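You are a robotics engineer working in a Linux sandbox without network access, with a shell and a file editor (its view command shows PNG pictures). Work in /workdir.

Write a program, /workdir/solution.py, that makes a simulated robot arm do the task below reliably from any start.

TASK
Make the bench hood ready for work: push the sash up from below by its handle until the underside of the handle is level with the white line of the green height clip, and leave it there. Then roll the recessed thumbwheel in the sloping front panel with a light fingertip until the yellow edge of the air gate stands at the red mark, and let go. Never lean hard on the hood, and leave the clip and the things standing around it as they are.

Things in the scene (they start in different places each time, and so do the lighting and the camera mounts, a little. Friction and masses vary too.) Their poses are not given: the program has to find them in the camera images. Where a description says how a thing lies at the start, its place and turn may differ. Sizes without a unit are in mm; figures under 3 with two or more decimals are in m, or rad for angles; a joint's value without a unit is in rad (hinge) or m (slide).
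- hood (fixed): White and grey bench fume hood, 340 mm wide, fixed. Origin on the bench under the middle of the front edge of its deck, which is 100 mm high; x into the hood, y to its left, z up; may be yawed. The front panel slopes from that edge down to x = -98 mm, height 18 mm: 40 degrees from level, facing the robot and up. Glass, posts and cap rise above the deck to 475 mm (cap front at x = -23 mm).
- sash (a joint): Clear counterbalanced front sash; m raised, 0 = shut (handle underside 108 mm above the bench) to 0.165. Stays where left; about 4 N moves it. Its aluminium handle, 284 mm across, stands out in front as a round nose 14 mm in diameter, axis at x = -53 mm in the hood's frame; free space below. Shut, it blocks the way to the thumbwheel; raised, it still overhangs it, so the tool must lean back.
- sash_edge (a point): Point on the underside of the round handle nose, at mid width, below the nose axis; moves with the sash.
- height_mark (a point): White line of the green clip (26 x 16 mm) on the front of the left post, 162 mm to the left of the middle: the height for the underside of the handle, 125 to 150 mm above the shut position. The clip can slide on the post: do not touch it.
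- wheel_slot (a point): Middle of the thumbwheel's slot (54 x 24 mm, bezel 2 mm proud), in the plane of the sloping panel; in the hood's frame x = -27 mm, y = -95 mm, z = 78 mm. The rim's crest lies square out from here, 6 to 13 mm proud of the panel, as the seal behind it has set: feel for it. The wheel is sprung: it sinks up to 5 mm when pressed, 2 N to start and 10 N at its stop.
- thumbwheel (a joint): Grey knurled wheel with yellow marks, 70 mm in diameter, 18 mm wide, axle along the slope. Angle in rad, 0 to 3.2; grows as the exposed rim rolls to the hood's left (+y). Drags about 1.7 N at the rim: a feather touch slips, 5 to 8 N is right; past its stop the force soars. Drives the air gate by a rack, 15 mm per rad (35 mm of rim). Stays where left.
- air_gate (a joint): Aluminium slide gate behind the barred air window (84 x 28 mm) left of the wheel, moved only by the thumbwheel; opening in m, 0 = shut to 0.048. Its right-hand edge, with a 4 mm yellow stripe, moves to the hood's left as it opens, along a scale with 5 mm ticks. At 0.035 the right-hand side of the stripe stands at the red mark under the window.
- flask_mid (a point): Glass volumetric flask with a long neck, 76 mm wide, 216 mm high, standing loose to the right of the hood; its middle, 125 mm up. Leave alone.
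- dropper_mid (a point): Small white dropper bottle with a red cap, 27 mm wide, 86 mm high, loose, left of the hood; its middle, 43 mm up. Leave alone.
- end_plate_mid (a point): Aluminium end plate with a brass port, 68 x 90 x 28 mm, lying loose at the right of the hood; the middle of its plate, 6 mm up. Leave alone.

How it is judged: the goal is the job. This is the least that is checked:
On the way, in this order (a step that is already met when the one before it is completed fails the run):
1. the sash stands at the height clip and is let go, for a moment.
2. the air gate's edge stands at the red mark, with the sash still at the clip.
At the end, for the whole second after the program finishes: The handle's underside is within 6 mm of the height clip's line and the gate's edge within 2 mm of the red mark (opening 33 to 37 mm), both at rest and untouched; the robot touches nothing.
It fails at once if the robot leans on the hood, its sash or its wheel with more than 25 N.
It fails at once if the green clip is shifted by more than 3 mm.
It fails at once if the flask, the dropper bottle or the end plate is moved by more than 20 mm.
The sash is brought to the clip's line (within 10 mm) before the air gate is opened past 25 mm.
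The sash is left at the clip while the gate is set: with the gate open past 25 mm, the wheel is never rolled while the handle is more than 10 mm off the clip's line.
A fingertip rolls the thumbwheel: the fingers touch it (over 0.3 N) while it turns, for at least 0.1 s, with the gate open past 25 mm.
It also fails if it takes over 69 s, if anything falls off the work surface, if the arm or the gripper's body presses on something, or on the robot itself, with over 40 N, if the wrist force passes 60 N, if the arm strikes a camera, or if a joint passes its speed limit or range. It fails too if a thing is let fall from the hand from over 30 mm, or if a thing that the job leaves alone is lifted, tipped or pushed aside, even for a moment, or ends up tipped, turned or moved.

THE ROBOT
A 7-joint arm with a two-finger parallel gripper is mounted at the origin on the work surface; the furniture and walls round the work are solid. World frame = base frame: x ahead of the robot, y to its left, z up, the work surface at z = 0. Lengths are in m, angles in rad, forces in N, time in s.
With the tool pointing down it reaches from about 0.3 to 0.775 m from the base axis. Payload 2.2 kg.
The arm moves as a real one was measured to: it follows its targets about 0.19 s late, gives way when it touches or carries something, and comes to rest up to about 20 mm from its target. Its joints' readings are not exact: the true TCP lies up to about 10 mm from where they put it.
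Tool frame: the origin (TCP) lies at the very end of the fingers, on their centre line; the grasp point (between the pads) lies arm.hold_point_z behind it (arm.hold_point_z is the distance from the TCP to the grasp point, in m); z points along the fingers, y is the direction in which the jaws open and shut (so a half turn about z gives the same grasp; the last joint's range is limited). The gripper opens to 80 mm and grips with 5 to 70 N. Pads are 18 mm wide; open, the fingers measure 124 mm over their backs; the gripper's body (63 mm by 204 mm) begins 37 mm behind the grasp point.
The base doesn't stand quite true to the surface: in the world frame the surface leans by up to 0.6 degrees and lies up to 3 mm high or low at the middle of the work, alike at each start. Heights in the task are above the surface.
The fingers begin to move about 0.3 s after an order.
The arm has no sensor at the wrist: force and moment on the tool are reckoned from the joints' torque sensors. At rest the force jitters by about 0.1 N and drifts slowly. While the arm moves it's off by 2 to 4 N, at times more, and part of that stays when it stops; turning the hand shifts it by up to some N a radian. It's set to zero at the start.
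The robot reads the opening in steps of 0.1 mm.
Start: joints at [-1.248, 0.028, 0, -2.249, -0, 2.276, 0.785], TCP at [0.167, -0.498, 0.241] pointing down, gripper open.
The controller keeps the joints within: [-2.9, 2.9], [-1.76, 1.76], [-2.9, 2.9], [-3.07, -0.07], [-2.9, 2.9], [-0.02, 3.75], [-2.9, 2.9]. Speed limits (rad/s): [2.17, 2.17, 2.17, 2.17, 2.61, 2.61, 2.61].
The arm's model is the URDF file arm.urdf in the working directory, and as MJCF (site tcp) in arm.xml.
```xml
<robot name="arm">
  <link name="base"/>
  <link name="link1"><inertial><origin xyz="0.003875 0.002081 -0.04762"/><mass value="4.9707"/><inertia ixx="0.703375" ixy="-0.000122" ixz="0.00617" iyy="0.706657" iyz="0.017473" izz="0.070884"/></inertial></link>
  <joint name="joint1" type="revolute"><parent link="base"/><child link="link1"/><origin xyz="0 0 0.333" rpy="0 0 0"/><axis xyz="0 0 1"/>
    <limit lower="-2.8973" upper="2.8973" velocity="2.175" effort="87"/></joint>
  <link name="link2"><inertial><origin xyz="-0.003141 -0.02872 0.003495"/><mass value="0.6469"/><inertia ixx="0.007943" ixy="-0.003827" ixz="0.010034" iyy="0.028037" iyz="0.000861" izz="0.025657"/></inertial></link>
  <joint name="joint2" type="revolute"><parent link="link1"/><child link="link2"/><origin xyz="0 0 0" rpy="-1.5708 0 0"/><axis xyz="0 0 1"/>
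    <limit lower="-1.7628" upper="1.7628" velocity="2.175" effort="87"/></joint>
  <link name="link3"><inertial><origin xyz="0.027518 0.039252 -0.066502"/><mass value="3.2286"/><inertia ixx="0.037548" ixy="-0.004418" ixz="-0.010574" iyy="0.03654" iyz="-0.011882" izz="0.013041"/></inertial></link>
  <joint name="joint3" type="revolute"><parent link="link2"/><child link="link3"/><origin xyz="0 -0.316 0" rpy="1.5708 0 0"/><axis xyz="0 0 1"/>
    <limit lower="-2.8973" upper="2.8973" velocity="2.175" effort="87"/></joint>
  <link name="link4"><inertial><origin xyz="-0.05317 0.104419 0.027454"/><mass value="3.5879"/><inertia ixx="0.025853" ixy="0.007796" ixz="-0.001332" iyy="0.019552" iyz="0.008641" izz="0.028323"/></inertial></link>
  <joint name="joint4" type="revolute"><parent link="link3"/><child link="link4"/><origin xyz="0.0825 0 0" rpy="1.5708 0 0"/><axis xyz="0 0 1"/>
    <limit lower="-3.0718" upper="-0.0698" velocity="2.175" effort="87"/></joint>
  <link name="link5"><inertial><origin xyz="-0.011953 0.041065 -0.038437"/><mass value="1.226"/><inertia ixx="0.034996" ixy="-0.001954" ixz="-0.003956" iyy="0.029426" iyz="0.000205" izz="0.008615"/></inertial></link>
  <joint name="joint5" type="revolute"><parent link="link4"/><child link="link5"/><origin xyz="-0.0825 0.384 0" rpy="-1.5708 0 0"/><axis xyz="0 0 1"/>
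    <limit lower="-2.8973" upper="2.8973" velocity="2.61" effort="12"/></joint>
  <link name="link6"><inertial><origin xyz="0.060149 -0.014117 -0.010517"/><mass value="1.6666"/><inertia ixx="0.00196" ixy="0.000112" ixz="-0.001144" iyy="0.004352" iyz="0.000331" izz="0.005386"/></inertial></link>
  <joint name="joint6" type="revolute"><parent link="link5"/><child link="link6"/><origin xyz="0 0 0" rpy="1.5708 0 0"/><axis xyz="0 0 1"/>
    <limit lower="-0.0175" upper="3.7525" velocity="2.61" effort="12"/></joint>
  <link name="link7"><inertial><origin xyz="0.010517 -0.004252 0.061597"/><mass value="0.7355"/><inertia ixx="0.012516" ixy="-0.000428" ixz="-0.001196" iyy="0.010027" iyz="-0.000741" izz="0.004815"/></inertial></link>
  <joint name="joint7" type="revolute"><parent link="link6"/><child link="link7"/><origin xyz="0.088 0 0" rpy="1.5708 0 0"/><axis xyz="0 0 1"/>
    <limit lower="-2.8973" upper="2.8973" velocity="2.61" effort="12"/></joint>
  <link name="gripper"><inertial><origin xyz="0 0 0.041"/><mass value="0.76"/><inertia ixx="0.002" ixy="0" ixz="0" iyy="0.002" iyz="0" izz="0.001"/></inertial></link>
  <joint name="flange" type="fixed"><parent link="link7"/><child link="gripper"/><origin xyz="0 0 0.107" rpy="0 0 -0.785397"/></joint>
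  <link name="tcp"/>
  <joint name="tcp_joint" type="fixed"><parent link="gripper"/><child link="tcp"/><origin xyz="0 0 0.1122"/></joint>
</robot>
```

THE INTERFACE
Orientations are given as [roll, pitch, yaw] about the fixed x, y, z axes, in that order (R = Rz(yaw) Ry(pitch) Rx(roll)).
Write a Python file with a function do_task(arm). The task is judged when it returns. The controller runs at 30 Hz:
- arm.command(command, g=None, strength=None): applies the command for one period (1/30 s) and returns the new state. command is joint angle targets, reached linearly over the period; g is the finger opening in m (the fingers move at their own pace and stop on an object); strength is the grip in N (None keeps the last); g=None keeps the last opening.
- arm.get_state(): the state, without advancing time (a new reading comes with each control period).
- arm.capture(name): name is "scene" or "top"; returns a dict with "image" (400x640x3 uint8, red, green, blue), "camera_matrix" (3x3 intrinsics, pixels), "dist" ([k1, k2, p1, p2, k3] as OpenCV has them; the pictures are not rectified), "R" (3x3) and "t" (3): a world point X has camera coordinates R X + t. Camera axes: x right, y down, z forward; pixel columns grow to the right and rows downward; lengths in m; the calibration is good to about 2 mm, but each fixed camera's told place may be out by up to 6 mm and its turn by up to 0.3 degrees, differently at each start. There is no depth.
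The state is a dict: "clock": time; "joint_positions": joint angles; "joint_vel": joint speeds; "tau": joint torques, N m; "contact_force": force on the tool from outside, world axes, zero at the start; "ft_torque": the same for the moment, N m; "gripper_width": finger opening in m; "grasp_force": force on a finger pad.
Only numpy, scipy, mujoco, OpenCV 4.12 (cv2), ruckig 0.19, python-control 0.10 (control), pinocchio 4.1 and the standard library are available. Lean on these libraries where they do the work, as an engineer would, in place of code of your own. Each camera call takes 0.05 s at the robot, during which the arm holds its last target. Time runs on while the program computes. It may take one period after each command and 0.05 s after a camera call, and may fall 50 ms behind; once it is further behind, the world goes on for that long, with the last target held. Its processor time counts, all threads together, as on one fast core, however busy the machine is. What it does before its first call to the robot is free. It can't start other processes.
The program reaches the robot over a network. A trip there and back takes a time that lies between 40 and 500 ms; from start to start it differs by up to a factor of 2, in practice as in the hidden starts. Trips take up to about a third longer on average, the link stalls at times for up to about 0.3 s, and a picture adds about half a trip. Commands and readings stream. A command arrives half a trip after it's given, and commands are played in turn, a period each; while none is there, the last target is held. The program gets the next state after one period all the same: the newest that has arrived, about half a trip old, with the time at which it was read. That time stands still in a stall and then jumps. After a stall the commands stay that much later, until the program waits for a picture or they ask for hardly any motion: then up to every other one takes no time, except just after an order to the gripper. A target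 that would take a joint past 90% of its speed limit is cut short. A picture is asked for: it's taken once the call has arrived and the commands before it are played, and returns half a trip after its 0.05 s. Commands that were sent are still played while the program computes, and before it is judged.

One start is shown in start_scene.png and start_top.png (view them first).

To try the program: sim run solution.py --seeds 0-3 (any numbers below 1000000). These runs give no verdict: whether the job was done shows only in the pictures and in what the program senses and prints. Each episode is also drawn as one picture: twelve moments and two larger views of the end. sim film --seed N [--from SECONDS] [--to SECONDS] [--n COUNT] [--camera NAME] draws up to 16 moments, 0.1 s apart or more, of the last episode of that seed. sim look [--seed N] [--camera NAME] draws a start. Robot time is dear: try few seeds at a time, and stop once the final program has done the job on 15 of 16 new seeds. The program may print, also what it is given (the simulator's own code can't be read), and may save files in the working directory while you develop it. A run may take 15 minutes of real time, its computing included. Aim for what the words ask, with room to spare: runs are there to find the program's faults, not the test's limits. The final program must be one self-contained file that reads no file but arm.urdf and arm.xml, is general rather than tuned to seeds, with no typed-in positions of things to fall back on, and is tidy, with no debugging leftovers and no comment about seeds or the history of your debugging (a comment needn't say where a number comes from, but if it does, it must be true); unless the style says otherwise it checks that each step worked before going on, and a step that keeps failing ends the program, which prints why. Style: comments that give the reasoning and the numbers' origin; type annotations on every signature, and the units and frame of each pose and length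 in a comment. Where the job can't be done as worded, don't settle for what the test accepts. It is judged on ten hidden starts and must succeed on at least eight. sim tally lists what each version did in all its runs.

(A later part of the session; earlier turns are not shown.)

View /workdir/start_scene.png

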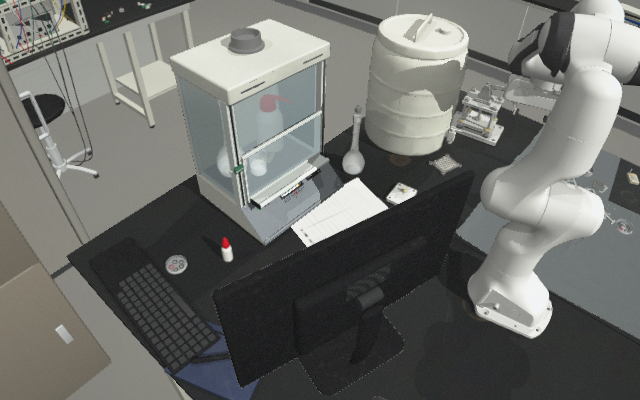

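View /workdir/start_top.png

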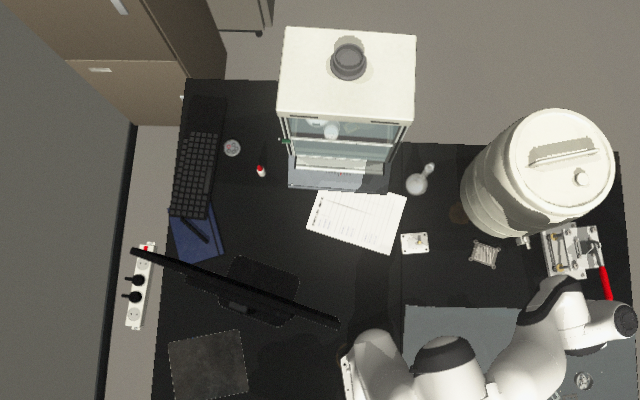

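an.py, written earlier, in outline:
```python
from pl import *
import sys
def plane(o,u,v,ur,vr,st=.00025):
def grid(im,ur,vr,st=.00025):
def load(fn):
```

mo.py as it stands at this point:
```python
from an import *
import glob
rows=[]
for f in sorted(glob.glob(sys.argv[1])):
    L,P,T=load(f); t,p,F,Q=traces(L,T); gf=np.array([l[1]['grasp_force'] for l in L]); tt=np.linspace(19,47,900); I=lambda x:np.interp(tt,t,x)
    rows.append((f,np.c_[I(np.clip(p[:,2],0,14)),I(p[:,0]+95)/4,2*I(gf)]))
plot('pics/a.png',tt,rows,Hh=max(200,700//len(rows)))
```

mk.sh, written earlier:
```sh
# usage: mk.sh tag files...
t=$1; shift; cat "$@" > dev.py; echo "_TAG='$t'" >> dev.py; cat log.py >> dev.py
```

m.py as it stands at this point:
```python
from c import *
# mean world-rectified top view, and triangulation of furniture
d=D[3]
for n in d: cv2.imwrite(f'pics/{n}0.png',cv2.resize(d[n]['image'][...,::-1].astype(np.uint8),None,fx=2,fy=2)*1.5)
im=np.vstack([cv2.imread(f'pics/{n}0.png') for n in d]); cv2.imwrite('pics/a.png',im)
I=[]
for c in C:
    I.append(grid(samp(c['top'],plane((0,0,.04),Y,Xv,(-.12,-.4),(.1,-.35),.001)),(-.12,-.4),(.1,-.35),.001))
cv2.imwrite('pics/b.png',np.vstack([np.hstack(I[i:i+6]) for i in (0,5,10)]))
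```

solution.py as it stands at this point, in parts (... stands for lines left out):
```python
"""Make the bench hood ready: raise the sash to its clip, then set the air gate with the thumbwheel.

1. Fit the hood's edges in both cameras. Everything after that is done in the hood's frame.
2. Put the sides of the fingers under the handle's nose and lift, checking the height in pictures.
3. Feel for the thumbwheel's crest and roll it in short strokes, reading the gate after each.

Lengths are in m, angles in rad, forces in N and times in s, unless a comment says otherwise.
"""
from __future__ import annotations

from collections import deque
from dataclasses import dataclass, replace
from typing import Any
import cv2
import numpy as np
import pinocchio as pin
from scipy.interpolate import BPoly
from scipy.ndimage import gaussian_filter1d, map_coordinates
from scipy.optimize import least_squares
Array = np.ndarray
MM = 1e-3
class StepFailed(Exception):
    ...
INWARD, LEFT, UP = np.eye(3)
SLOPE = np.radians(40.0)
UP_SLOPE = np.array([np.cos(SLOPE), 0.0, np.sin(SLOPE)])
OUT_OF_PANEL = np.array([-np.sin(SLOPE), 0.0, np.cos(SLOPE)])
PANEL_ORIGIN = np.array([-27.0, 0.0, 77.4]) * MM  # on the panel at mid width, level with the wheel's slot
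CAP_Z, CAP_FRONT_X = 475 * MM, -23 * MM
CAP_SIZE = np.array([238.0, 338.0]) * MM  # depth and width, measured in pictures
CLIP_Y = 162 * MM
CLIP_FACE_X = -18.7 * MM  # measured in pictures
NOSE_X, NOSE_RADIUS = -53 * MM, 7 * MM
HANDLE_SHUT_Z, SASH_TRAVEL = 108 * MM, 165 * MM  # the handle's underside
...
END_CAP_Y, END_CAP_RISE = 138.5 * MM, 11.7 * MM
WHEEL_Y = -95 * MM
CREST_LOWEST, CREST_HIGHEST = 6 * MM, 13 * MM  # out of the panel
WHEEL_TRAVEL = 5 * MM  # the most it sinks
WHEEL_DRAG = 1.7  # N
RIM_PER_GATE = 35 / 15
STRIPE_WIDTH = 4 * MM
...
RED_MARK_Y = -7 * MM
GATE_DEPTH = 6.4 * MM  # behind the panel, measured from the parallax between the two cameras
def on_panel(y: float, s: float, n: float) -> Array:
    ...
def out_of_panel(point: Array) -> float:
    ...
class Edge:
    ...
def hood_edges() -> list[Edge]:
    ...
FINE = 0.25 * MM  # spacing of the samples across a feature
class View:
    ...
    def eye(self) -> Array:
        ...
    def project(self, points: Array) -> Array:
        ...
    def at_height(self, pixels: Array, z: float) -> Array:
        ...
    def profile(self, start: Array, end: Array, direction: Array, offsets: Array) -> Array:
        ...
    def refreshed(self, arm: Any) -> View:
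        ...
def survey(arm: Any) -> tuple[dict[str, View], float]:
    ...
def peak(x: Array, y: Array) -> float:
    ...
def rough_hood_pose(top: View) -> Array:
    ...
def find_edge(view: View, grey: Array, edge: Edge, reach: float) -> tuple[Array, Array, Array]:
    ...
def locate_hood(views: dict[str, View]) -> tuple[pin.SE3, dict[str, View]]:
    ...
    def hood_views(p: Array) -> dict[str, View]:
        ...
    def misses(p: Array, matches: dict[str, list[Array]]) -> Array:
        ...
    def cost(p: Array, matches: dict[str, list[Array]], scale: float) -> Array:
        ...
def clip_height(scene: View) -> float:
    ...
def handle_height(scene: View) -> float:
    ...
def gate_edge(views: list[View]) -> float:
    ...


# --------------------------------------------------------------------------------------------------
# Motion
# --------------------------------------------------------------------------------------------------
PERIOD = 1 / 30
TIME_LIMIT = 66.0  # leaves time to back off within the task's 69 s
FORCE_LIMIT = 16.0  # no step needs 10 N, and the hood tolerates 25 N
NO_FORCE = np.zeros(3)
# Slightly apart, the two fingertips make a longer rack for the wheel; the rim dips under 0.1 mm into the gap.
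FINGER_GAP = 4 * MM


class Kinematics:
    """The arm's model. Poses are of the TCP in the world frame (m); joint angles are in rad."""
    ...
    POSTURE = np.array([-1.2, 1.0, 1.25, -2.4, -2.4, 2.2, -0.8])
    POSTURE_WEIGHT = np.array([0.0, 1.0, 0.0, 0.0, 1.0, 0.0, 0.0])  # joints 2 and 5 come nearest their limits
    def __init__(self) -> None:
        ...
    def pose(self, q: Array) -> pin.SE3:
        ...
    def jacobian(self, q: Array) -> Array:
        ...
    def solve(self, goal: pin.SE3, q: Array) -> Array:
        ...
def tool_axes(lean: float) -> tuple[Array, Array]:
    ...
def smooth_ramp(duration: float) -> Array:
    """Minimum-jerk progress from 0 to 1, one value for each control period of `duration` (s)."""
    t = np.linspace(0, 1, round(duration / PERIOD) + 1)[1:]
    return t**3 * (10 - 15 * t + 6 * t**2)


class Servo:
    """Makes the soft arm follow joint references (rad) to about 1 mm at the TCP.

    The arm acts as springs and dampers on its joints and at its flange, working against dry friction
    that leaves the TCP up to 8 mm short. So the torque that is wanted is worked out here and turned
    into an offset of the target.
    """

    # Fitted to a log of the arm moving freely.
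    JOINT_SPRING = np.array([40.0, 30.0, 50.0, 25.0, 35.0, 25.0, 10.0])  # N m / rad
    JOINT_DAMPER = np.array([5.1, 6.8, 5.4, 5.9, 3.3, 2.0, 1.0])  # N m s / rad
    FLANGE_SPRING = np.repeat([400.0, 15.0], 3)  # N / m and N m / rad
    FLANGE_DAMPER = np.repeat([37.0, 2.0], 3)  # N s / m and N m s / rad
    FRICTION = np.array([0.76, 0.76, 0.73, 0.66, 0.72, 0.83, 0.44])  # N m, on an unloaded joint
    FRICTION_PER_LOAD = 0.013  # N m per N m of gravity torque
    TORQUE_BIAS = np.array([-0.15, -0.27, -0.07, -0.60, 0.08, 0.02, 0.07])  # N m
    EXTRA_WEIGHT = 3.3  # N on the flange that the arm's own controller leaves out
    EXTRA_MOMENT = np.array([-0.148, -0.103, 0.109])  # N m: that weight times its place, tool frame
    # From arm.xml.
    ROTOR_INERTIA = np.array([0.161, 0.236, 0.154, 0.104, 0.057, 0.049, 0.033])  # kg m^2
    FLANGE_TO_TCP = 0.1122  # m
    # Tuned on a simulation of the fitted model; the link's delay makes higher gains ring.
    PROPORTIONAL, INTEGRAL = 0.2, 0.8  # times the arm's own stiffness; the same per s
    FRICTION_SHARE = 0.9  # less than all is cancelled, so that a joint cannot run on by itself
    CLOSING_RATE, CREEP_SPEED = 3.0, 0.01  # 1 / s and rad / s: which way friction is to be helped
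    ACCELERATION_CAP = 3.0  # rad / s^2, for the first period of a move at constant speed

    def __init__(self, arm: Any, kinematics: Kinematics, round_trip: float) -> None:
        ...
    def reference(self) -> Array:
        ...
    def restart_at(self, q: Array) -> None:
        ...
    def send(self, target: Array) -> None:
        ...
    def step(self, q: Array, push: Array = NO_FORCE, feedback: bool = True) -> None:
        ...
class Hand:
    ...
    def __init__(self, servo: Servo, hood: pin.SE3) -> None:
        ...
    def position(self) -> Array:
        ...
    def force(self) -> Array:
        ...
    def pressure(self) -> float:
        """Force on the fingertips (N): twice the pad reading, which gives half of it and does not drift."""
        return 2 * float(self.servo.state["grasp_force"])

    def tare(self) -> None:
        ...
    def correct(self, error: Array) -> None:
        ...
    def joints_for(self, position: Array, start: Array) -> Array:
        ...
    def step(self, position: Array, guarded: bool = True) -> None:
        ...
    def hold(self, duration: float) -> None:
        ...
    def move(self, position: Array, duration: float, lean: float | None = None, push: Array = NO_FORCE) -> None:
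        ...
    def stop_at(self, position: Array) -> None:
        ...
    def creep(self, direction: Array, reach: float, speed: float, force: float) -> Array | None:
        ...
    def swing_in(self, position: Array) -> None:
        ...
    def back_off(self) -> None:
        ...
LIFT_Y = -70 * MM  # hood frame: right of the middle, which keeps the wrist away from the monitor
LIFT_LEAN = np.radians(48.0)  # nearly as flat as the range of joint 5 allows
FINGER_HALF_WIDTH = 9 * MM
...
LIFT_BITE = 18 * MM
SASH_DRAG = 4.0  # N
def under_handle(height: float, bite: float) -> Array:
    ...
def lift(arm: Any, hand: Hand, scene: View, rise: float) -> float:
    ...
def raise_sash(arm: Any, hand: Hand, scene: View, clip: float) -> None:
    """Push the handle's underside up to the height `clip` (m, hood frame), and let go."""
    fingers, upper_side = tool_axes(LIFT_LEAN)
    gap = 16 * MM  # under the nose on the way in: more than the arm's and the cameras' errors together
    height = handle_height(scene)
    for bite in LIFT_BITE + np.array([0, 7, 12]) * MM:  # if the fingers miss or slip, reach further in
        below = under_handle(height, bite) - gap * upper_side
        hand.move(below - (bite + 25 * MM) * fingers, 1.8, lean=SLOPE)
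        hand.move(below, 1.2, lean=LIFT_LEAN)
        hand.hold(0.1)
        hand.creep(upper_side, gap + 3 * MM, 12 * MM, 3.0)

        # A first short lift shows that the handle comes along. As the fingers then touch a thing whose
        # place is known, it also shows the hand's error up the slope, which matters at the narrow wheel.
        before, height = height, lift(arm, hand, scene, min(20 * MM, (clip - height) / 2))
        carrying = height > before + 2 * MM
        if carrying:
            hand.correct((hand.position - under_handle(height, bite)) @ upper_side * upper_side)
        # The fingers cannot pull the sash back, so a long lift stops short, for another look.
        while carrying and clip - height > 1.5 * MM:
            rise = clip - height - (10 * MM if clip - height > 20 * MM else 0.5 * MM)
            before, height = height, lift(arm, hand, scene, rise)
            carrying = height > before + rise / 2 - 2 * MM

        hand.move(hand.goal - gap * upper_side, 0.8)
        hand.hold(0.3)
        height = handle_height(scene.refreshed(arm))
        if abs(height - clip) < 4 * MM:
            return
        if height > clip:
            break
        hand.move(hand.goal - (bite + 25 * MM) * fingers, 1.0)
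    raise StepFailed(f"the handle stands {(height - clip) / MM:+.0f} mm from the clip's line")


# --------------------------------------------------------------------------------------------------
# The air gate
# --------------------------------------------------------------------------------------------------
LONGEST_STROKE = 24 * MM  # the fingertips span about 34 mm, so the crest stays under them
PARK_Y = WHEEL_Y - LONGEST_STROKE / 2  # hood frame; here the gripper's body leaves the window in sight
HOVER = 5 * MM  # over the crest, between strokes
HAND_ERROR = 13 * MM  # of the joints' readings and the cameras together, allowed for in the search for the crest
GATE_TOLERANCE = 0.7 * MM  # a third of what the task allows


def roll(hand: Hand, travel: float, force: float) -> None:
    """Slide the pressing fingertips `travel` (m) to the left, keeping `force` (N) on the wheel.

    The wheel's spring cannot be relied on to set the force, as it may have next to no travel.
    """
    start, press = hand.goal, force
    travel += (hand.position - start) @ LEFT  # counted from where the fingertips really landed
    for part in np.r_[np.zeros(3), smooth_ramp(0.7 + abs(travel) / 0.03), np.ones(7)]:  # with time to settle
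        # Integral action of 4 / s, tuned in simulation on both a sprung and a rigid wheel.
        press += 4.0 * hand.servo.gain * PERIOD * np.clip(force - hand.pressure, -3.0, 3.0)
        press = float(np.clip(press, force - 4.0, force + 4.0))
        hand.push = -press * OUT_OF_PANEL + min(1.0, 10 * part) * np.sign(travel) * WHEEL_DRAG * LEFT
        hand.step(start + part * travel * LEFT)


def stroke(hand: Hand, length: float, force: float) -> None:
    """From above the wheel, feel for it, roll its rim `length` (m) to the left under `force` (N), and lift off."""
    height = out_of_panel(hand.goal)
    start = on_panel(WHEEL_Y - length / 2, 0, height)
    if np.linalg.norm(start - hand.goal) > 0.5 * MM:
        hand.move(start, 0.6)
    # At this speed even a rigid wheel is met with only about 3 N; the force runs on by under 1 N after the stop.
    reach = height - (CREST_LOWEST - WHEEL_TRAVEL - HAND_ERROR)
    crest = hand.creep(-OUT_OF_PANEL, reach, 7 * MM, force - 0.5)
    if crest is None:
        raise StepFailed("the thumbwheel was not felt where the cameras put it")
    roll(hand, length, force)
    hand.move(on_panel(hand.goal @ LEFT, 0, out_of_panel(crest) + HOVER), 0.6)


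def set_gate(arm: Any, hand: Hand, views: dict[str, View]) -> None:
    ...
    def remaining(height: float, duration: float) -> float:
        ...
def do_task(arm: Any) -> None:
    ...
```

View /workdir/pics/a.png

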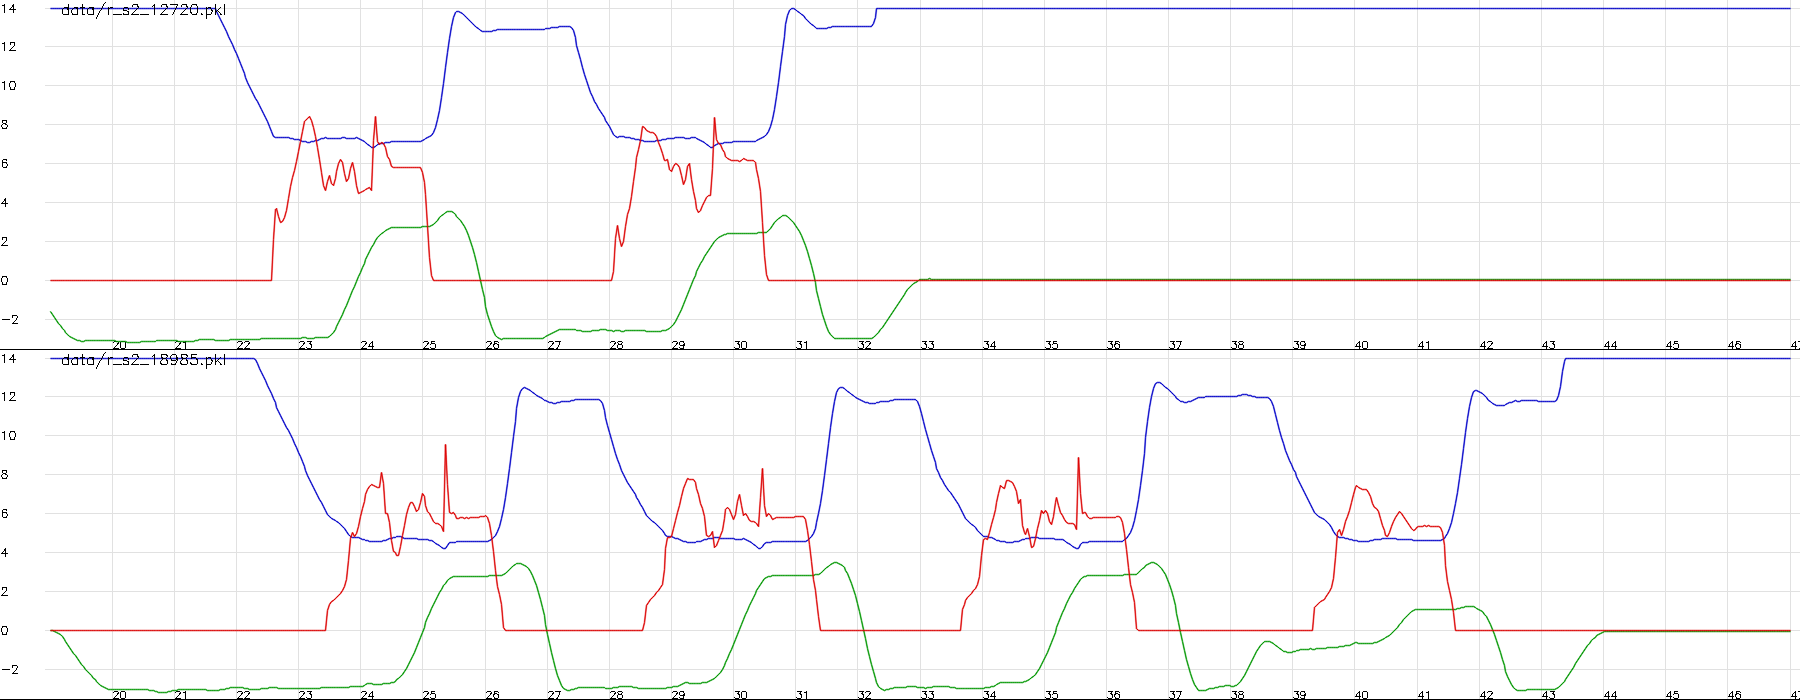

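```bash
cd /workdir; python - <<'E'
s=open('solution.py').read()
def r(a,b):
    global s
    assert s.count(a)==1,a; s=s.replace(a,b)
r("HAND_ERROR = 13 * MM  # of the joints' readings and the cameras together, allowed for in the search for the crest\n","")
r("FORCE_LIMIT = 16.0  # no step needs 10 N, and the hood tolerates 25 N\n","FORCE_LIMIT = 18.0  # no step needs more than about 10 N, and the hood tolerates 25 N\nHAND_ERROR = 13 * MM  # allowed for: the task's 10 mm for the joints' readings, and 3 mm for the hood's pose\n")
r("gap = 16 * MM  # under the nose on the way in: more than the arm's and the cameras' errors together","gap = HAND_ERROR + 3 * MM  # under the nose on the way in")
r("hand.creep(upper_side, gap + 3 * MM, 12 * MM, 3.0)","hand.creep(upper_side, gap + HAND_ERROR, 12 * MM, 2.0)  # too light a touch to move the sash")
r("    # At this speed even a rigid wheel is met with only about 3 N; the force runs on by under 1 N after the stop.\n","")
r("    crest = hand.creep(-OUT_OF_PANEL, reach, 7 * MM, force - 0.5)","    # At this speed even a rigid wheel is met with under 4 N. The stop comes early, as the arm answers late.\n    crest = hand.creep(-OUT_OF_PANEL, reach, 7 * MM, force - 1.2)")
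r("    # Fitted to a log of the arm moving freely.\n","    # The joint springs are values commonly used on this make of arm. With those assumed, the rest\n    # were fitted to a log of the arm moving freely (0.03 N m left over), and rounded.\n")
r("    ACCELERATION_CAP = 3.0  # rad / s^2, for the first period of a move at constant speed\n","    # A creep starts at full speed, which must not be turned into a jolt.\n    ACCELERATION_CAP = 3.0  # rad / s^2\n")
r("twice the pad reading, which gives half of it and does not drift.","the pad reading shows half of it, and does not drift.")
r("reading the gate after each.","at a set force, reading the gate after each.")
open('solution.py','w').write(s)
E
sh mk.sh s3 solution.py; sim run dev.py --seeds 11,12,13,15 2>&1 | grep -v -e drawn -e printed
cat > ck.py <<'E'
from an import *
import glob
I=[]
for f in sorted(glob.glob(sys.argv[1])):
    L,P,T=load(f); t,p,F,Q=traces(L,T); gf=2*np.array([l[1]['grasp_force'] for l in L]); tau=np.array([l[1]['tau'] for l in L])
    G=np.array([pin.computeGeneralizedGravity(K.model,K.data,q).copy() for q in Q]); free=(gf==0)&(t>5.2)&np.roll(gf==0,3)&np.roll(gf==0,-3)
    mg=np.minimum(Q-K.model.lowerPositionLimit,K.model.upperPositionLimit-Q).min()
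    ex=(tau-G)[free]; w=(gf>0)&(p[:,2]<20)&(abs(np.gradient(p[:,0]))>.1)
    print(f,T.translation.round(2),'margin',mg.round(2),'swing F',np.linalg.norm(F[t<5.2],axis=1).max().round(1),'free F spread',np.ptp(F[free],axis=0).round(1),'tau spread',np.ptp(ex,axis=0).round(1),'roll F',np.percentile(gf[w],[0,10,50,90,100]).round(1))
    a,b=[[v for m,i,v in P if m=='scene'][k].image for k in(0,-1)]; c,d=[[v for m,i,v in P if m=='top'][k].image for k in(0,-1)]
    I.append(np.hstack([np.abs(a-b)[20:300,130:430]*3,np.abs(c-d)[20:300,200:500]*3,d[20:300,200:500]]))
cv2.imwrite('pics/b.png',cv2.resize(np.clip(np.vstack(I),0,255).astype(np.uint8)[...,::-1],None,fx=1.5,fy=1.5))
E
python ck.py 'data/r_s3*'; python mo.py 'data/r_s3*'
```

View /workdir/pics/b.png

View /workdir/pics/a.png

```text
seed 11: ran (35.71 s, 0.1 s of it while the program computed)
  peaks (forces smoothed over 0.04 s; joint_speed as a share of its limit): {'wrist_N': 8.54, 'joint_speed': 0.68}
    Done: handle -0.3 mm from the clip, gate -0.2 mm from the mark.
    data/r_s3_15871.pkl end clock 34.4
seed 12: ran (46.07 s, 0.11 s of it while the program computed)
  peaks (forces smoothed over 0.04 s; joint_speed as a share of its limit): {'wrist_N': 6.56, 'joint_speed': 0.68}
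    Done: handle -0.5 mm from the clip, gate -0.1 mm from the mark.
    data/r_s3_15152.pkl end clock 44.8
seed 13: ran (41.0 s, 0.11 s of it while the program computed)
  peaks (forces smoothed over 0.04 s; joint_speed as a share of its limit): {'wrist_N': 8.74, 'joint_speed': 0.67}
    Done: handle -0.8 mm from the clip, gate +0.6 mm from the mark.
    data/r_s3_18317.pkl end clock 39.7
seed 15: ran (46.5 s, 0.11 s of it while the program computed)
  peaks (forces smoothed over 0.04 s; joint_speed as a share of its limit): {'wrist_N': 7.83, 'joint_speed': 0.67}
    Done: handle +0.6 mm from the clip, gate -0.1 mm from the mark.
    data/r_s3_14730.pkl end clock 45.2
4 run
data/r_s3_14730.pkl [ 0.59  0.22 -0.  ] margin 0.42 swing F 5.3 free F spread [3.3 3.1 3.6] tau spread [3.9 2.4 3.3 3.7 1.9 1.9 1.3] roll F [2.5 4.5 5.7 6.8 7.8]
data/r_s3_15152.pkl [ 0.55  0.11 -0.  ] margin 0.28 swing F 3.6 free F spread [2.9 3.3 3.6] tau spread [3.4 1.9 3.2 2.8 1.6 2.2 1.5] roll F [0.  5.1 5.9 6.1 6.3]
data/r_s3_15871.pkl [ 0.57  0.17 -0.  ] margin 0.37 swing F 5.3 free F spread [3.  3.  3.2] tau spread [3.  2.5 3.5 3.2 1.7 2.  1.1] roll F [5.  5.4 5.7 6.5 8.8]
data/r_s3_18317.pkl [0.66 0.19 0.  ] margin 0.46 swing F 7.5 free F spread [2.4 3.  3. ] tau spread [4.  3.5 4.3 3.4 1.8 1.9 1.3] roll F [ 3.8  4.3  5.8  7.2 13.8]
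```

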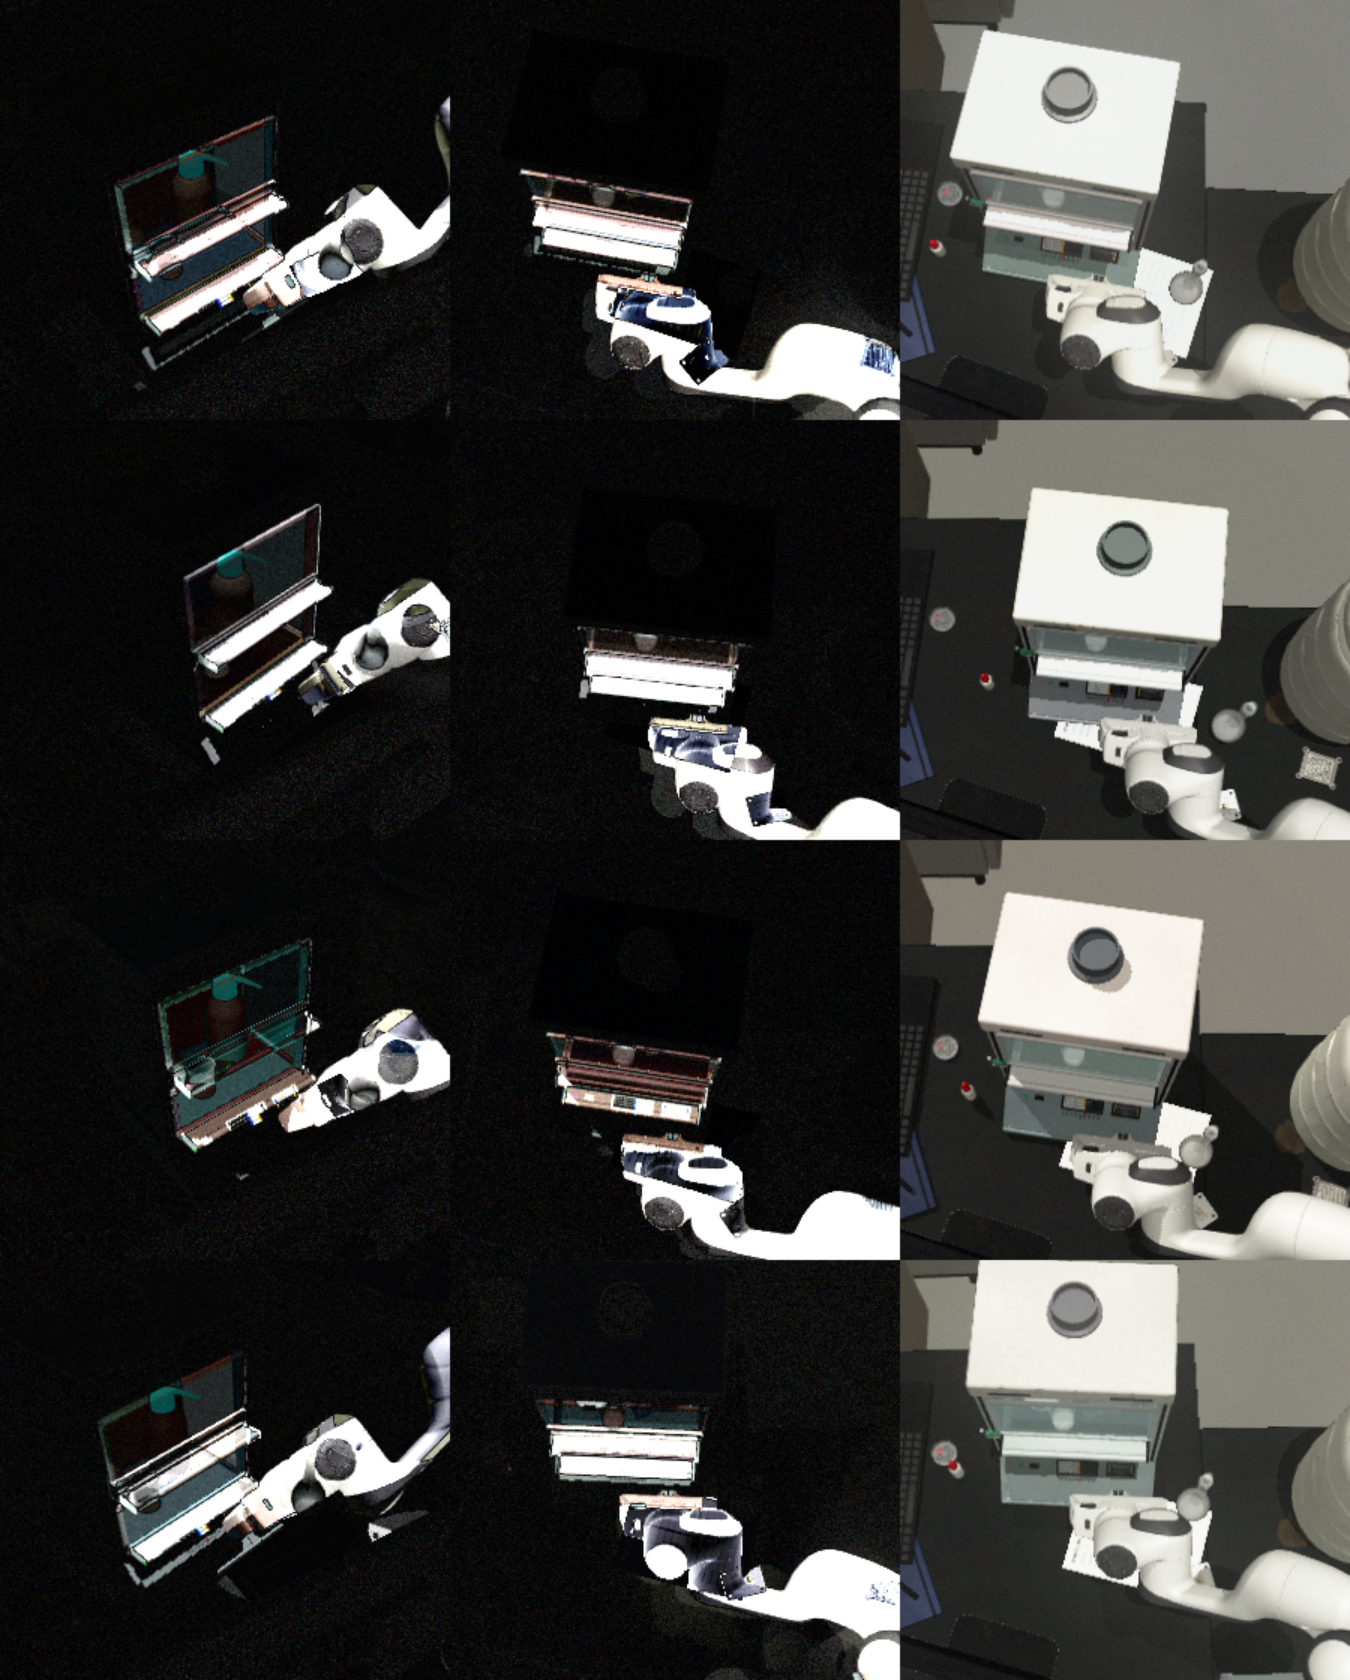

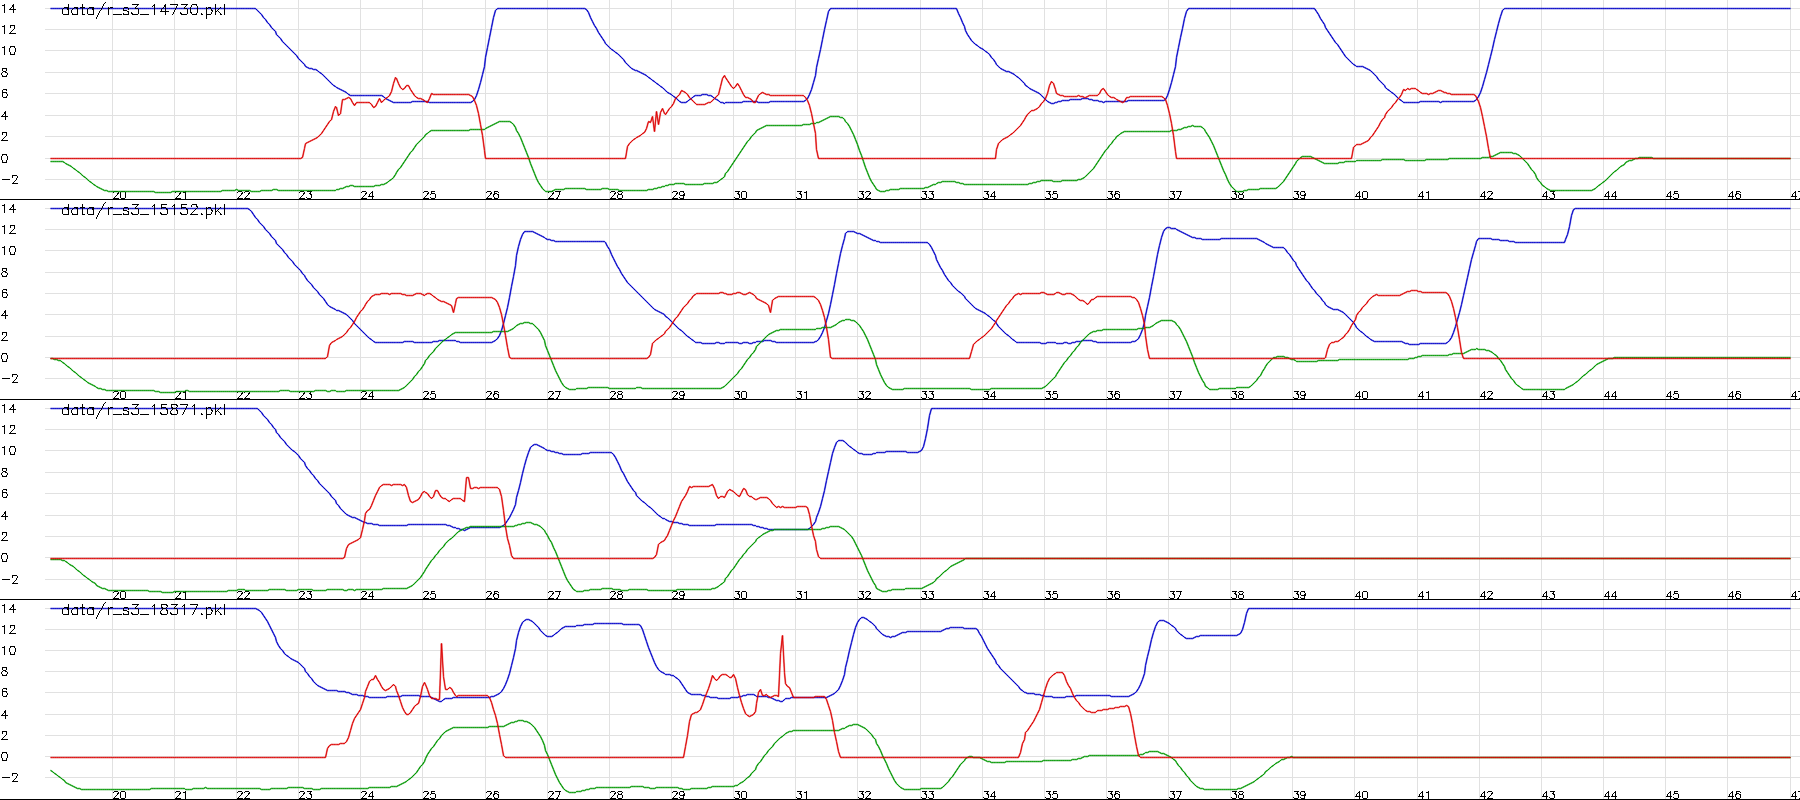

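```bash
cd /workdir; sed -i 's|smooth_ramp(0.7 + abs(travel) / 0.03)|smooth_ramp(0.7 + abs(travel) / 0.02)|' solution.py; awk 'length>118{print FILENAME": "FNR}' solution.py; sed -n '1,10p;262,330p;455,720p' solution.py
```

```text
"""Make the bench hood ready: raise the sash to its clip, then set the air gate with the thumbwheel.

1. Fit the hood's edges in both cameras. Everything after that is done in the hood's frame.
2. Put the sides of the fingers under the handle's nose and lift, checking the height in pictures.
3. Feel for the thumbwheel's crest and roll it in short strokes, at a set force, reading the gate after each.

Lengths are in m, angles in rad, forces in N and times in s, unless a comment says otherwise.
"""
from __future__ import annotations

            hits = [find_edge(view, greys[name], edge, reach)
                    for edge in edges if edge.camera == name and (edge.bold or reach < 3)]
            matches[name] = [np.concatenate(part) for part in zip(*hits)]
            if len(matches[name][0]) < 20:
                raise StepFailed(f"the hood's edges are not to be seen in the {name} camera")
        fit = least_squares(cost, fit, args=(matches, reach / 4), x_scale=0.003, max_nfev=12).x
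    share = np.sum(np.abs(misses(fit, matches)) < 0.6) / sum(len(edge.points) for edge in edges)
    if share < 0.7:
        raise StepFailed(f"only {share:.0%} of the hood's edges fit the pictures")
    return pin.SE3(pin.rpy.rpyToMatrix(fit[3:6]), fit[:3]), hood_views(fit)


def clip_height(scene: View) -> float:
    """Height (m, hood frame) of the clip's white line."""
    z = np.arange(210 * MM, 290 * MM, FINE)
    middle = CLIP_FACE_X * INWARD + CLIP_Y * LEFT
    red, green, blue = scene.profile(middle - 9 * MM * LEFT, middle + 9 * MM * LEFT, UP, z)
    greenness = green - (red + blue) / 2
    # The camera looks down on the clip, so the greenest part is its top; the line shows just below that.
    near = np.abs(z - (z[np.argmax(greenness)] - 12.5 * MM)) < 8 * MM
    ridge = red - (np.roll(red, 18) + np.roll(red, -18)) / 2  # against the green 4.5 mm to either side
    height = peak(z[near], gaussian_filter1d(ridge, 3)[near])
    # The task puts the line 125 to 150 mm above the shut handle.
    if greenness.max() < 10 or not 120 * MM < height - HANDLE_SHUT_Z < 155 * MM:
        raise StepFailed("the clip's white line is not to be seen")
    return height


def handle_height(scene: View) -> float:
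    """Height (m, hood frame) of the handle's underside, from its left end, which the hand never hides."""
    z = HANDLE_SHUT_Z + np.arange(-20 * MM, SASH_TRAVEL + 20 * MM, FINE)
    corner = END_CAP_Y * LEFT + END_CAP_RISE * UP
    grey = scene.profile(corner - 52 * MM * INWARD, corner - 30 * MM * INWARD, UP, z).mean(axis=0)
    # The end cap is the darkest thing with something bright just above it (5 mm to either side).
    contrast = grey[40:] / (grey[:-40] + 1)
    near = np.abs(z - z[20 + np.argmax(contrast)]) < 8 * MM
    height = peak(z[near], gaussian_filter1d(grey, 6, order=1)[near])
    if contrast.max() < 1.8 or np.isnan(height):
        raise StepFailed("the sash's handle is not to be seen")
    return height


def gate_edge(views: list[View]) -> float:
    """y (m, hood frame) of the gate's edge, which is the right-hand side of its yellow stripe."""
    y = np.arange(-48 * MM, 34 * MM, FINE)
    readings = []
    for view in views:
        # The middle of the window only: from above, the handle and the hand hide its upper and lower parts.
        colour = view.profile(on_panel(0, -9 * MM, -GATE_DEPTH), on_panel(0, 6 * MM, -GATE_DEPTH), LEFT, y)
        # The bare aluminium at the window's left end shows the colour of the light.
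        red, _, blue = colour / colour[:, y > 18 * MM].mean(axis=1, keepdims=True)
        yellow = red - blue - np.median(red - blue)
        i = int(np.argmax(gaussian_filter1d(yellow, 6)))
        if yellow[i] > 0.25:  # a stripe in plain sight gives about 0.5 to 1
            weights = np.maximum(yellow - 0.15 * yellow[i], 0) * (np.abs(y - y[i]) < 7 * MM)
            readings.append((yellow[i], float(np.average(y, weights=weights)) - STRIPE_WIDTH / 2))
    if not readings:
        raise StepFailed("the gate's yellow stripe is not to be seen")
    places = [place for _, place in readings]
    # If the cameras disagree, the hand hides part of the stripe from one: trust the clearer one.
    return float(np.mean(places)) if np.ptp(places) < 1.5 * MM else max(readings)[1]


# --------------------------------------------------------------------------------------------------
# Motion
# --------------------------------------------------------------------------------------------------
PERIOD = 1 / 30
TIME_LIMIT = 66.0  # leaves time to back off within the task's 69 s
FORCE_LIMIT = 18.0  # no step needs more than about 10 N, and the hood tolerates 25 N
        J = at_tcp.copy()  # moved back to the flange
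        J[:3] += pin.skew(self.FLANGE_TO_TCP * tool[:, 2]) @ J[3:]
        spring = np.diag(self.JOINT_SPRING) + J.T * self.FLANGE_SPRING @ J
        damper = np.diag(self.JOINT_DAMPER) + J.T * self.FLANGE_DAMPER @ J
        inertia = pin.crba(model, data, q) + np.diag(self.ROTOR_INERTIA)
        weight = np.r_[self.EXTRA_WEIGHT * UP, np.cross(tool @ self.EXTRA_MOMENT, UP)]
        load = np.abs(pin.computeGeneralizedGravity(model, data, q))
        friction = self.FRICTION_SHARE * (self.FRICTION + self.FRICTION_PER_LOAD * load)

        pull = np.diag(spring) * error
        self.trim = np.clip(self.trim + self.INTEGRAL * PERIOD * pull, -self.FRICTION, self.FRICTION)
        torque = (inertia @ acceleration + damper @ speed + J.T @ weight + self.TORQUE_BIAS
                  + friction * np.tanh((speed + self.CLOSING_RATE * error) / self.CREEP_SPEED)
                  + at_tcp[:3].T @ push + self.PROPORTIONAL * pull + self.trim)
        target = q + np.linalg.solve(spring, torque)
        self.send(np.clip(target, model.lowerPositionLimit, model.upperPositionLimit))


class Hand:
    """Moves the TCP in the hood frame (m), with the jaws across the hood, watching the force on it."""

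    def __init__(self, servo: Servo, hood: pin.SE3) -> None:
        self.servo, self.hood = servo, hood
        self.goal = np.zeros(3)  # m, hood frame: where the TCP is told to be
        self.lean = SLOPE  # rad, back from upright
        self.push = NO_FORCE  # N, hood frame: what the TCP is expected to press with
        # What the joints' readings and the cameras get wrong between them (m, hood frame).
        self.offset = np.zeros(3)
        self.readings: deque[Array] = deque(maxlen=6)  # N, hood frame
        self.zero = NO_FORCE

    @property
    def position(self) -> Array:
        """The TCP (m, hood frame) by the joints' readings."""
        world = self.servo.kinematics.pose(self.servo.state["joint_positions"]).translation
        return self.hood.actInv(world) - self.offset

    @property
    def force(self) -> Array:
        """Force on the tool (N, hood frame) since the last tare, over two periods."""
        return np.mean(list(self.readings)[-2:], axis=0) - self.zero

    @property
    def pressure(self) -> float:
        """Force on the fingertips (N): the pad reading shows half of it, and does not drift."""
        return 2 * float(self.servo.state["grasp_force"])

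    def tare(self) -> None:
        self.zero = np.mean(self.readings, axis=0)

    def correct(self, error: Array) -> None:
        """Take in that `position` reads `error` (m, hood frame) too far; the arm stays where it is."""
        self.offset = self.offset + error
        self.goal = self.goal - error

    def joints_for(self, position: Array, start: Array) -> Array:
        """Joint angles (rad), sought from `start`, for a TCP position (m, hood frame) at the present lean."""
        fingers, upper_side = tool_axes(self.lean)
        pose = pin.SE3(np.c_[-upper_side, LEFT, fingers], position + self.offset)
        return self.servo.kinematics.solve(self.hood * pose, start)

    def step(self, position: Array, guarded: bool = True) -> None:
        """Head for a position (m, hood frame) for one period."""
        self.goal = position
        self.servo.step(self.joints_for(position, self.servo.reference), self.hood.rotation @ self.push)
        self.readings.append(self.hood.rotation.T @ self.servo.state["contact_force"])
        if guarded and np.linalg.norm(self.force) > FORCE_LIMIT:
            raise StepFailed(f"the hand met {np.linalg.norm(self.force):.0f} N")
        if guarded and self.servo.state["clock"] > TIME_LIMIT:
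            raise StepFailed("the time is up")

    def hold(self, duration: float) -> None:
        for _ in range(round(duration / PERIOD)):
            self.step(self.goal)

    def move(self, position: Array, duration: float, lean: float | None = None, push: Array = NO_FORCE) -> None:
        """Go straight to a position (m, hood frame), blending to a lean (rad) and a push (N, hood frame)."""
        start, start_lean, start_push = self.goal, self.lean, self.push
        for part in smooth_ramp(duration):
            self.lean = start_lean if lean is None else start_lean + part * (lean - start_lean)
            self.push = start_push + part * (push - start_push)
            self.step(start + part * (position - start))

    def stop_at(self, position: Array) -> None:
        """End the motion at once, with the goal put at a position (m, hood frame) that the TCP is near."""
        self.goal = position
        self.servo.restart_at(self.joints_for(position, self.servo.reference))

    def creep(self, direction: Array, reach: float, speed: float, force: float) -> Array | None:
        """Creep up to `reach` (m) along a hood-frame direction at `speed` (m/s), until it meets `force` (N).

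        Gives where the touch began (m, hood frame), or None if that force was not met.
        """
        start, last_free, trim = self.goal, self.position, self.servo.trim
        self.tare()
        for distance in np.arange(0, reach, speed * PERIOD):
            self.step(start + distance * direction)
            if self.pressure < 0.3:
                last_free, trim = self.position, self.servo.trim
            # The joints' torques back the pads up, with an allowance for their error under way.
            if max(self.pressure, -self.force @ direction - 4.0) > force:
                self.push = force * direction
                self.servo.trim = trim  # forget what the servo wound up against the obstacle
                self.stop_at(self.goal + (self.position - self.goal) @ direction * direction)
                return last_free
        self.stop_at(self.goal)
        return None

    def swing_in(self, position: Array) -> None:
        """From the arm's start to a position (m, hood frame) in front of the sash's glass."""
        # A cubic Bezier curve in joint space. Its inner points (rad) were optimised against a rough model
        # of the room: the hand is drawn in towards the base, and kept high while the wrist turns over.
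        inner = [[-2.78, -0.46, 1.37, -2.31, -1.00, 0.53, -0.15], [-2.90, 1.04, 2.90, -2.92, -1.38, 0.62, -0.98]]
        end = self.joints_for(position, Kinematics.POSTURE)
        curve = BPoly(np.array([self.servo.reference, *inner, end])[:, None], [0, 1])
        for part in smooth_ramp(4.2):  # the fastest joint reaches two thirds of its speed limit
            self.servo.step(curve(part), feedback=False)
        for _ in range(self.readings.maxlen):
            self.step(position, guarded=False)
        self.tare()
        if np.linalg.norm(self.position - position) > 25 * MM:
            raise StepFailed("the arm did not arrive in front of the hood")

    def back_off(self) -> None:
        """After a failure: stop pressing, and draw the fingers back 30 mm along their own line."""
        self.push = NO_FORCE
        start = self.position
        self.stop_at(start)
        for part in smooth_ramp(1.0):
            self.step(start - part * 30 * MM * tool_axes(self.lean)[0], guarded=False)


# --------------------------------------------------------------------------------------------------
# The sash
# --------------------------------------------------------------------------------------------------
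LIFT_Y = -70 * MM  # hood frame: right of the middle, which keeps the wrist away from the monitor
LIFT_LEAN = np.radians(48.0)  # nearly as flat as the range of joint 5 allows
FINGER_HALF_WIDTH = 9 * MM
# How far the fingertips reach past the nose: the gripper's body would meet it at 39 mm.
LIFT_BITE = 18 * MM
SASH_DRAG = 4.0  # N


def under_handle(height: float, bite: float) -> Array:
    """TCP (m, hood frame) with the fingers' upper side on the nose, whose underside is at `height` (m)."""
    fingers, upper_side = tool_axes(LIFT_LEAN)
    nose = np.array([NOSE_X, LIFT_Y, height + NOSE_RADIUS])
    return nose - (NOSE_RADIUS + FINGER_HALF_WIDTH) * upper_side + bite * fingers


def lift(arm: Any, hand: Hand, scene: View, rise: float) -> float:
    """Push straight up by `rise` (m). Gives the handle's height (m, hood frame) as then seen."""
    hand.move(hand.goal + rise * UP, 0.8 + rise / 0.06, push=SASH_DRAG * UP)
    hand.hold(0.4)
    return handle_height(scene.refreshed(arm))


def raise_sash(arm: Any, hand: Hand, scene: View, clip: float) -> None:
    """Push the handle's underside up to the height `clip` (m, hood frame), and let go."""
    fingers, upper_side = tool_axes(LIFT_LEAN)
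    gap = HAND_ERROR + 3 * MM  # under the nose on the way in
    height = handle_height(scene)
    for bite in LIFT_BITE + np.array([0, 7, 12]) * MM:  # if the fingers miss or slip, reach further in
        below = under_handle(height, bite) - gap * upper_side
        hand.move(below - (bite + 25 * MM) * fingers, 1.8, lean=SLOPE)
        hand.move(below, 1.2, lean=LIFT_LEAN)
        hand.hold(0.1)
        hand.creep(upper_side, gap + HAND_ERROR, 12 * MM, 2.0)  # too light a touch to move the sash

        # A first short lift shows that the handle comes along. As the fingers then touch a thing whose
        # place is known, it also shows the hand's error up the slope, which matters at the narrow wheel.
        before, height = height, lift(arm, hand, scene, min(20 * MM, (clip - height) / 2))
        carrying = height > before + 2 * MM
        if carrying:
            hand.correct((hand.position - under_handle(height, bite)) @ upper_side * upper_side)
        # The fingers cannot pull the sash back, so a long lift stops short, for another look.
        while carrying and clip - height > 1.5 * MM:
            rise = clip - height - (10 * MM if clip - height > 20 * MM else 0.5 * MM)
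            before, height = height, lift(arm, hand, scene, rise)
            carrying = height > before + rise / 2 - 2 * MM

        hand.move(hand.goal - gap * upper_side, 0.8)
        hand.hold(0.3)
        height = handle_height(scene.refreshed(arm))
        if abs(height - clip) < 4 * MM:
            return
        if height > clip:
            break
        hand.move(hand.goal - (bite + 25 * MM) * fingers, 1.0)
    raise StepFailed(f"the handle stands {(height - clip) / MM:+.0f} mm from the clip's line")


# --------------------------------------------------------------------------------------------------
# The air gate
# --------------------------------------------------------------------------------------------------
LONGEST_STROKE = 24 * MM  # the fingertips span about 34 mm, so the crest stays under them
PARK_Y = WHEEL_Y - LONGEST_STROKE / 2  # hood frame; here the gripper's body leaves the window in sight
HOVER = 5 * MM  # over the crest, between strokes
GATE_TOLERANCE = 0.7 * MM  # a third of what the task allows


def roll(hand: Hand, travel: float, force: float) -> None:
    """Slide the pressing fingertips `travel` (m) to the left, keeping `force` (N) on the wheel.

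    The wheel's spring cannot be relied on to set the force, as it may have next to no travel.
    """
    start, press = hand.goal, force
    travel += (hand.position - start) @ LEFT  # counted from where the fingertips really landed
    for part in np.r_[np.zeros(3), smooth_ramp(0.7 + abs(travel) / 0.02), np.ones(7)]:  # with time to settle
        # Integral action of 4 / s, tuned in simulation on both a sprung and a rigid wheel.
        press += 4.0 * hand.servo.gain * PERIOD * np.clip(force - hand.pressure, -3.0, 3.0)
        press = float(np.clip(press, force - 4.0, force + 4.0))
        hand.push = -press * OUT_OF_PANEL + min(1.0, 10 * part) * np.sign(travel) * WHEEL_DRAG * LEFT
        hand.step(start + part * travel * LEFT)


def stroke(hand: Hand, length: float, force: float) -> None:
    """From above the wheel, feel for it, roll its rim `length` (m) to the left under `force` (N), and lift off."""
    height = out_of_panel(hand.goal)
    start = on_panel(WHEEL_Y - length / 2, 0, height)
    if np.linalg.norm(start - hand.goal) > 0.5 * MM:
        hand.move(start, 0.6)
    reach = height - (CREST_LOWEST - WHEEL_TRAVEL - HAND_ERROR)
    # At this speed even a rigid wheel is met with under 4 N. The stop comes early, as the arm answers late.
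    crest = hand.creep(-OUT_OF_PANEL, reach, 7 * MM, force - 1.2)
    if crest is None:
        raise StepFailed("the thumbwheel was not felt where the cameras put it")
    roll(hand, length, force)
    hand.move(on_panel(hand.goal @ LEFT, 0, out_of_panel(crest) + HOVER), 0.6)


def set_gate(arm: Any, hand: Hand, views: dict[str, View]) -> None:
    """Roll the wheel until the gate's edge stands at the red mark."""

    def remaining(height: float, duration: float) -> float:
        """What the gate still has to open (m), read after parking the hand `height` (m) out of the panel."""
        hand.move(on_panel(PARK_Y, 0, height), duration, lean=SLOPE)
        hand.hold(0.2)
        return RED_MARK_Y - gate_edge([view.refreshed(arm) for view in views.values()])

    hand.move(np.array([-75 * MM, WHEEL_Y, 150 * MM]), 1.2)  # hood frame: down and back, clear of the handle
    to_go = remaining(CREST_HIGHEST + HAND_ERROR, 1.1)
    forces = [6.2, 7.0, 7.5]  # N; the task asks for 5 to 8, and a stroke that slips is followed by a firmer one
    while abs(to_go) > GATE_TOLERANCE:  # the time limit ends this if it does not converge
        length = float(np.clip(to_go * RIM_PER_GATE, -LONGEST_STROKE, LONGEST_STROKE))
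        stroke(hand, length, forces[0])
        before, to_go = to_go, remaining(out_of_panel(hand.goal), 0.8)
        # Very short strokes say little about slip.
        if abs(length) > 5 * MM and (before - to_go) * RIM_PER_GATE / length < 0.5:
            forces.pop(0)
            if not forces:
                raise StepFailed(f"the gate does not follow the wheel, with {to_go / MM:+.0f} mm to go")


def do_task(arm: Any) -> None:
    """Do the job, or stop and print why not."""
    kinematics, hand = Kinematics(), None
    try:
        world_views, round_trip = survey(arm)
        hood, views = locate_hood(world_views)
        scene = views["scene"]
        clip = clip_height(scene)

        hand = Hand(Servo(arm, kinematics, round_trip), hood)
        hand.swing_in(np.array([-80 * MM, -60 * MM, 250 * MM]))  # hood frame: above the shut handle
        raise_sash(arm, hand, scene, clip)
```

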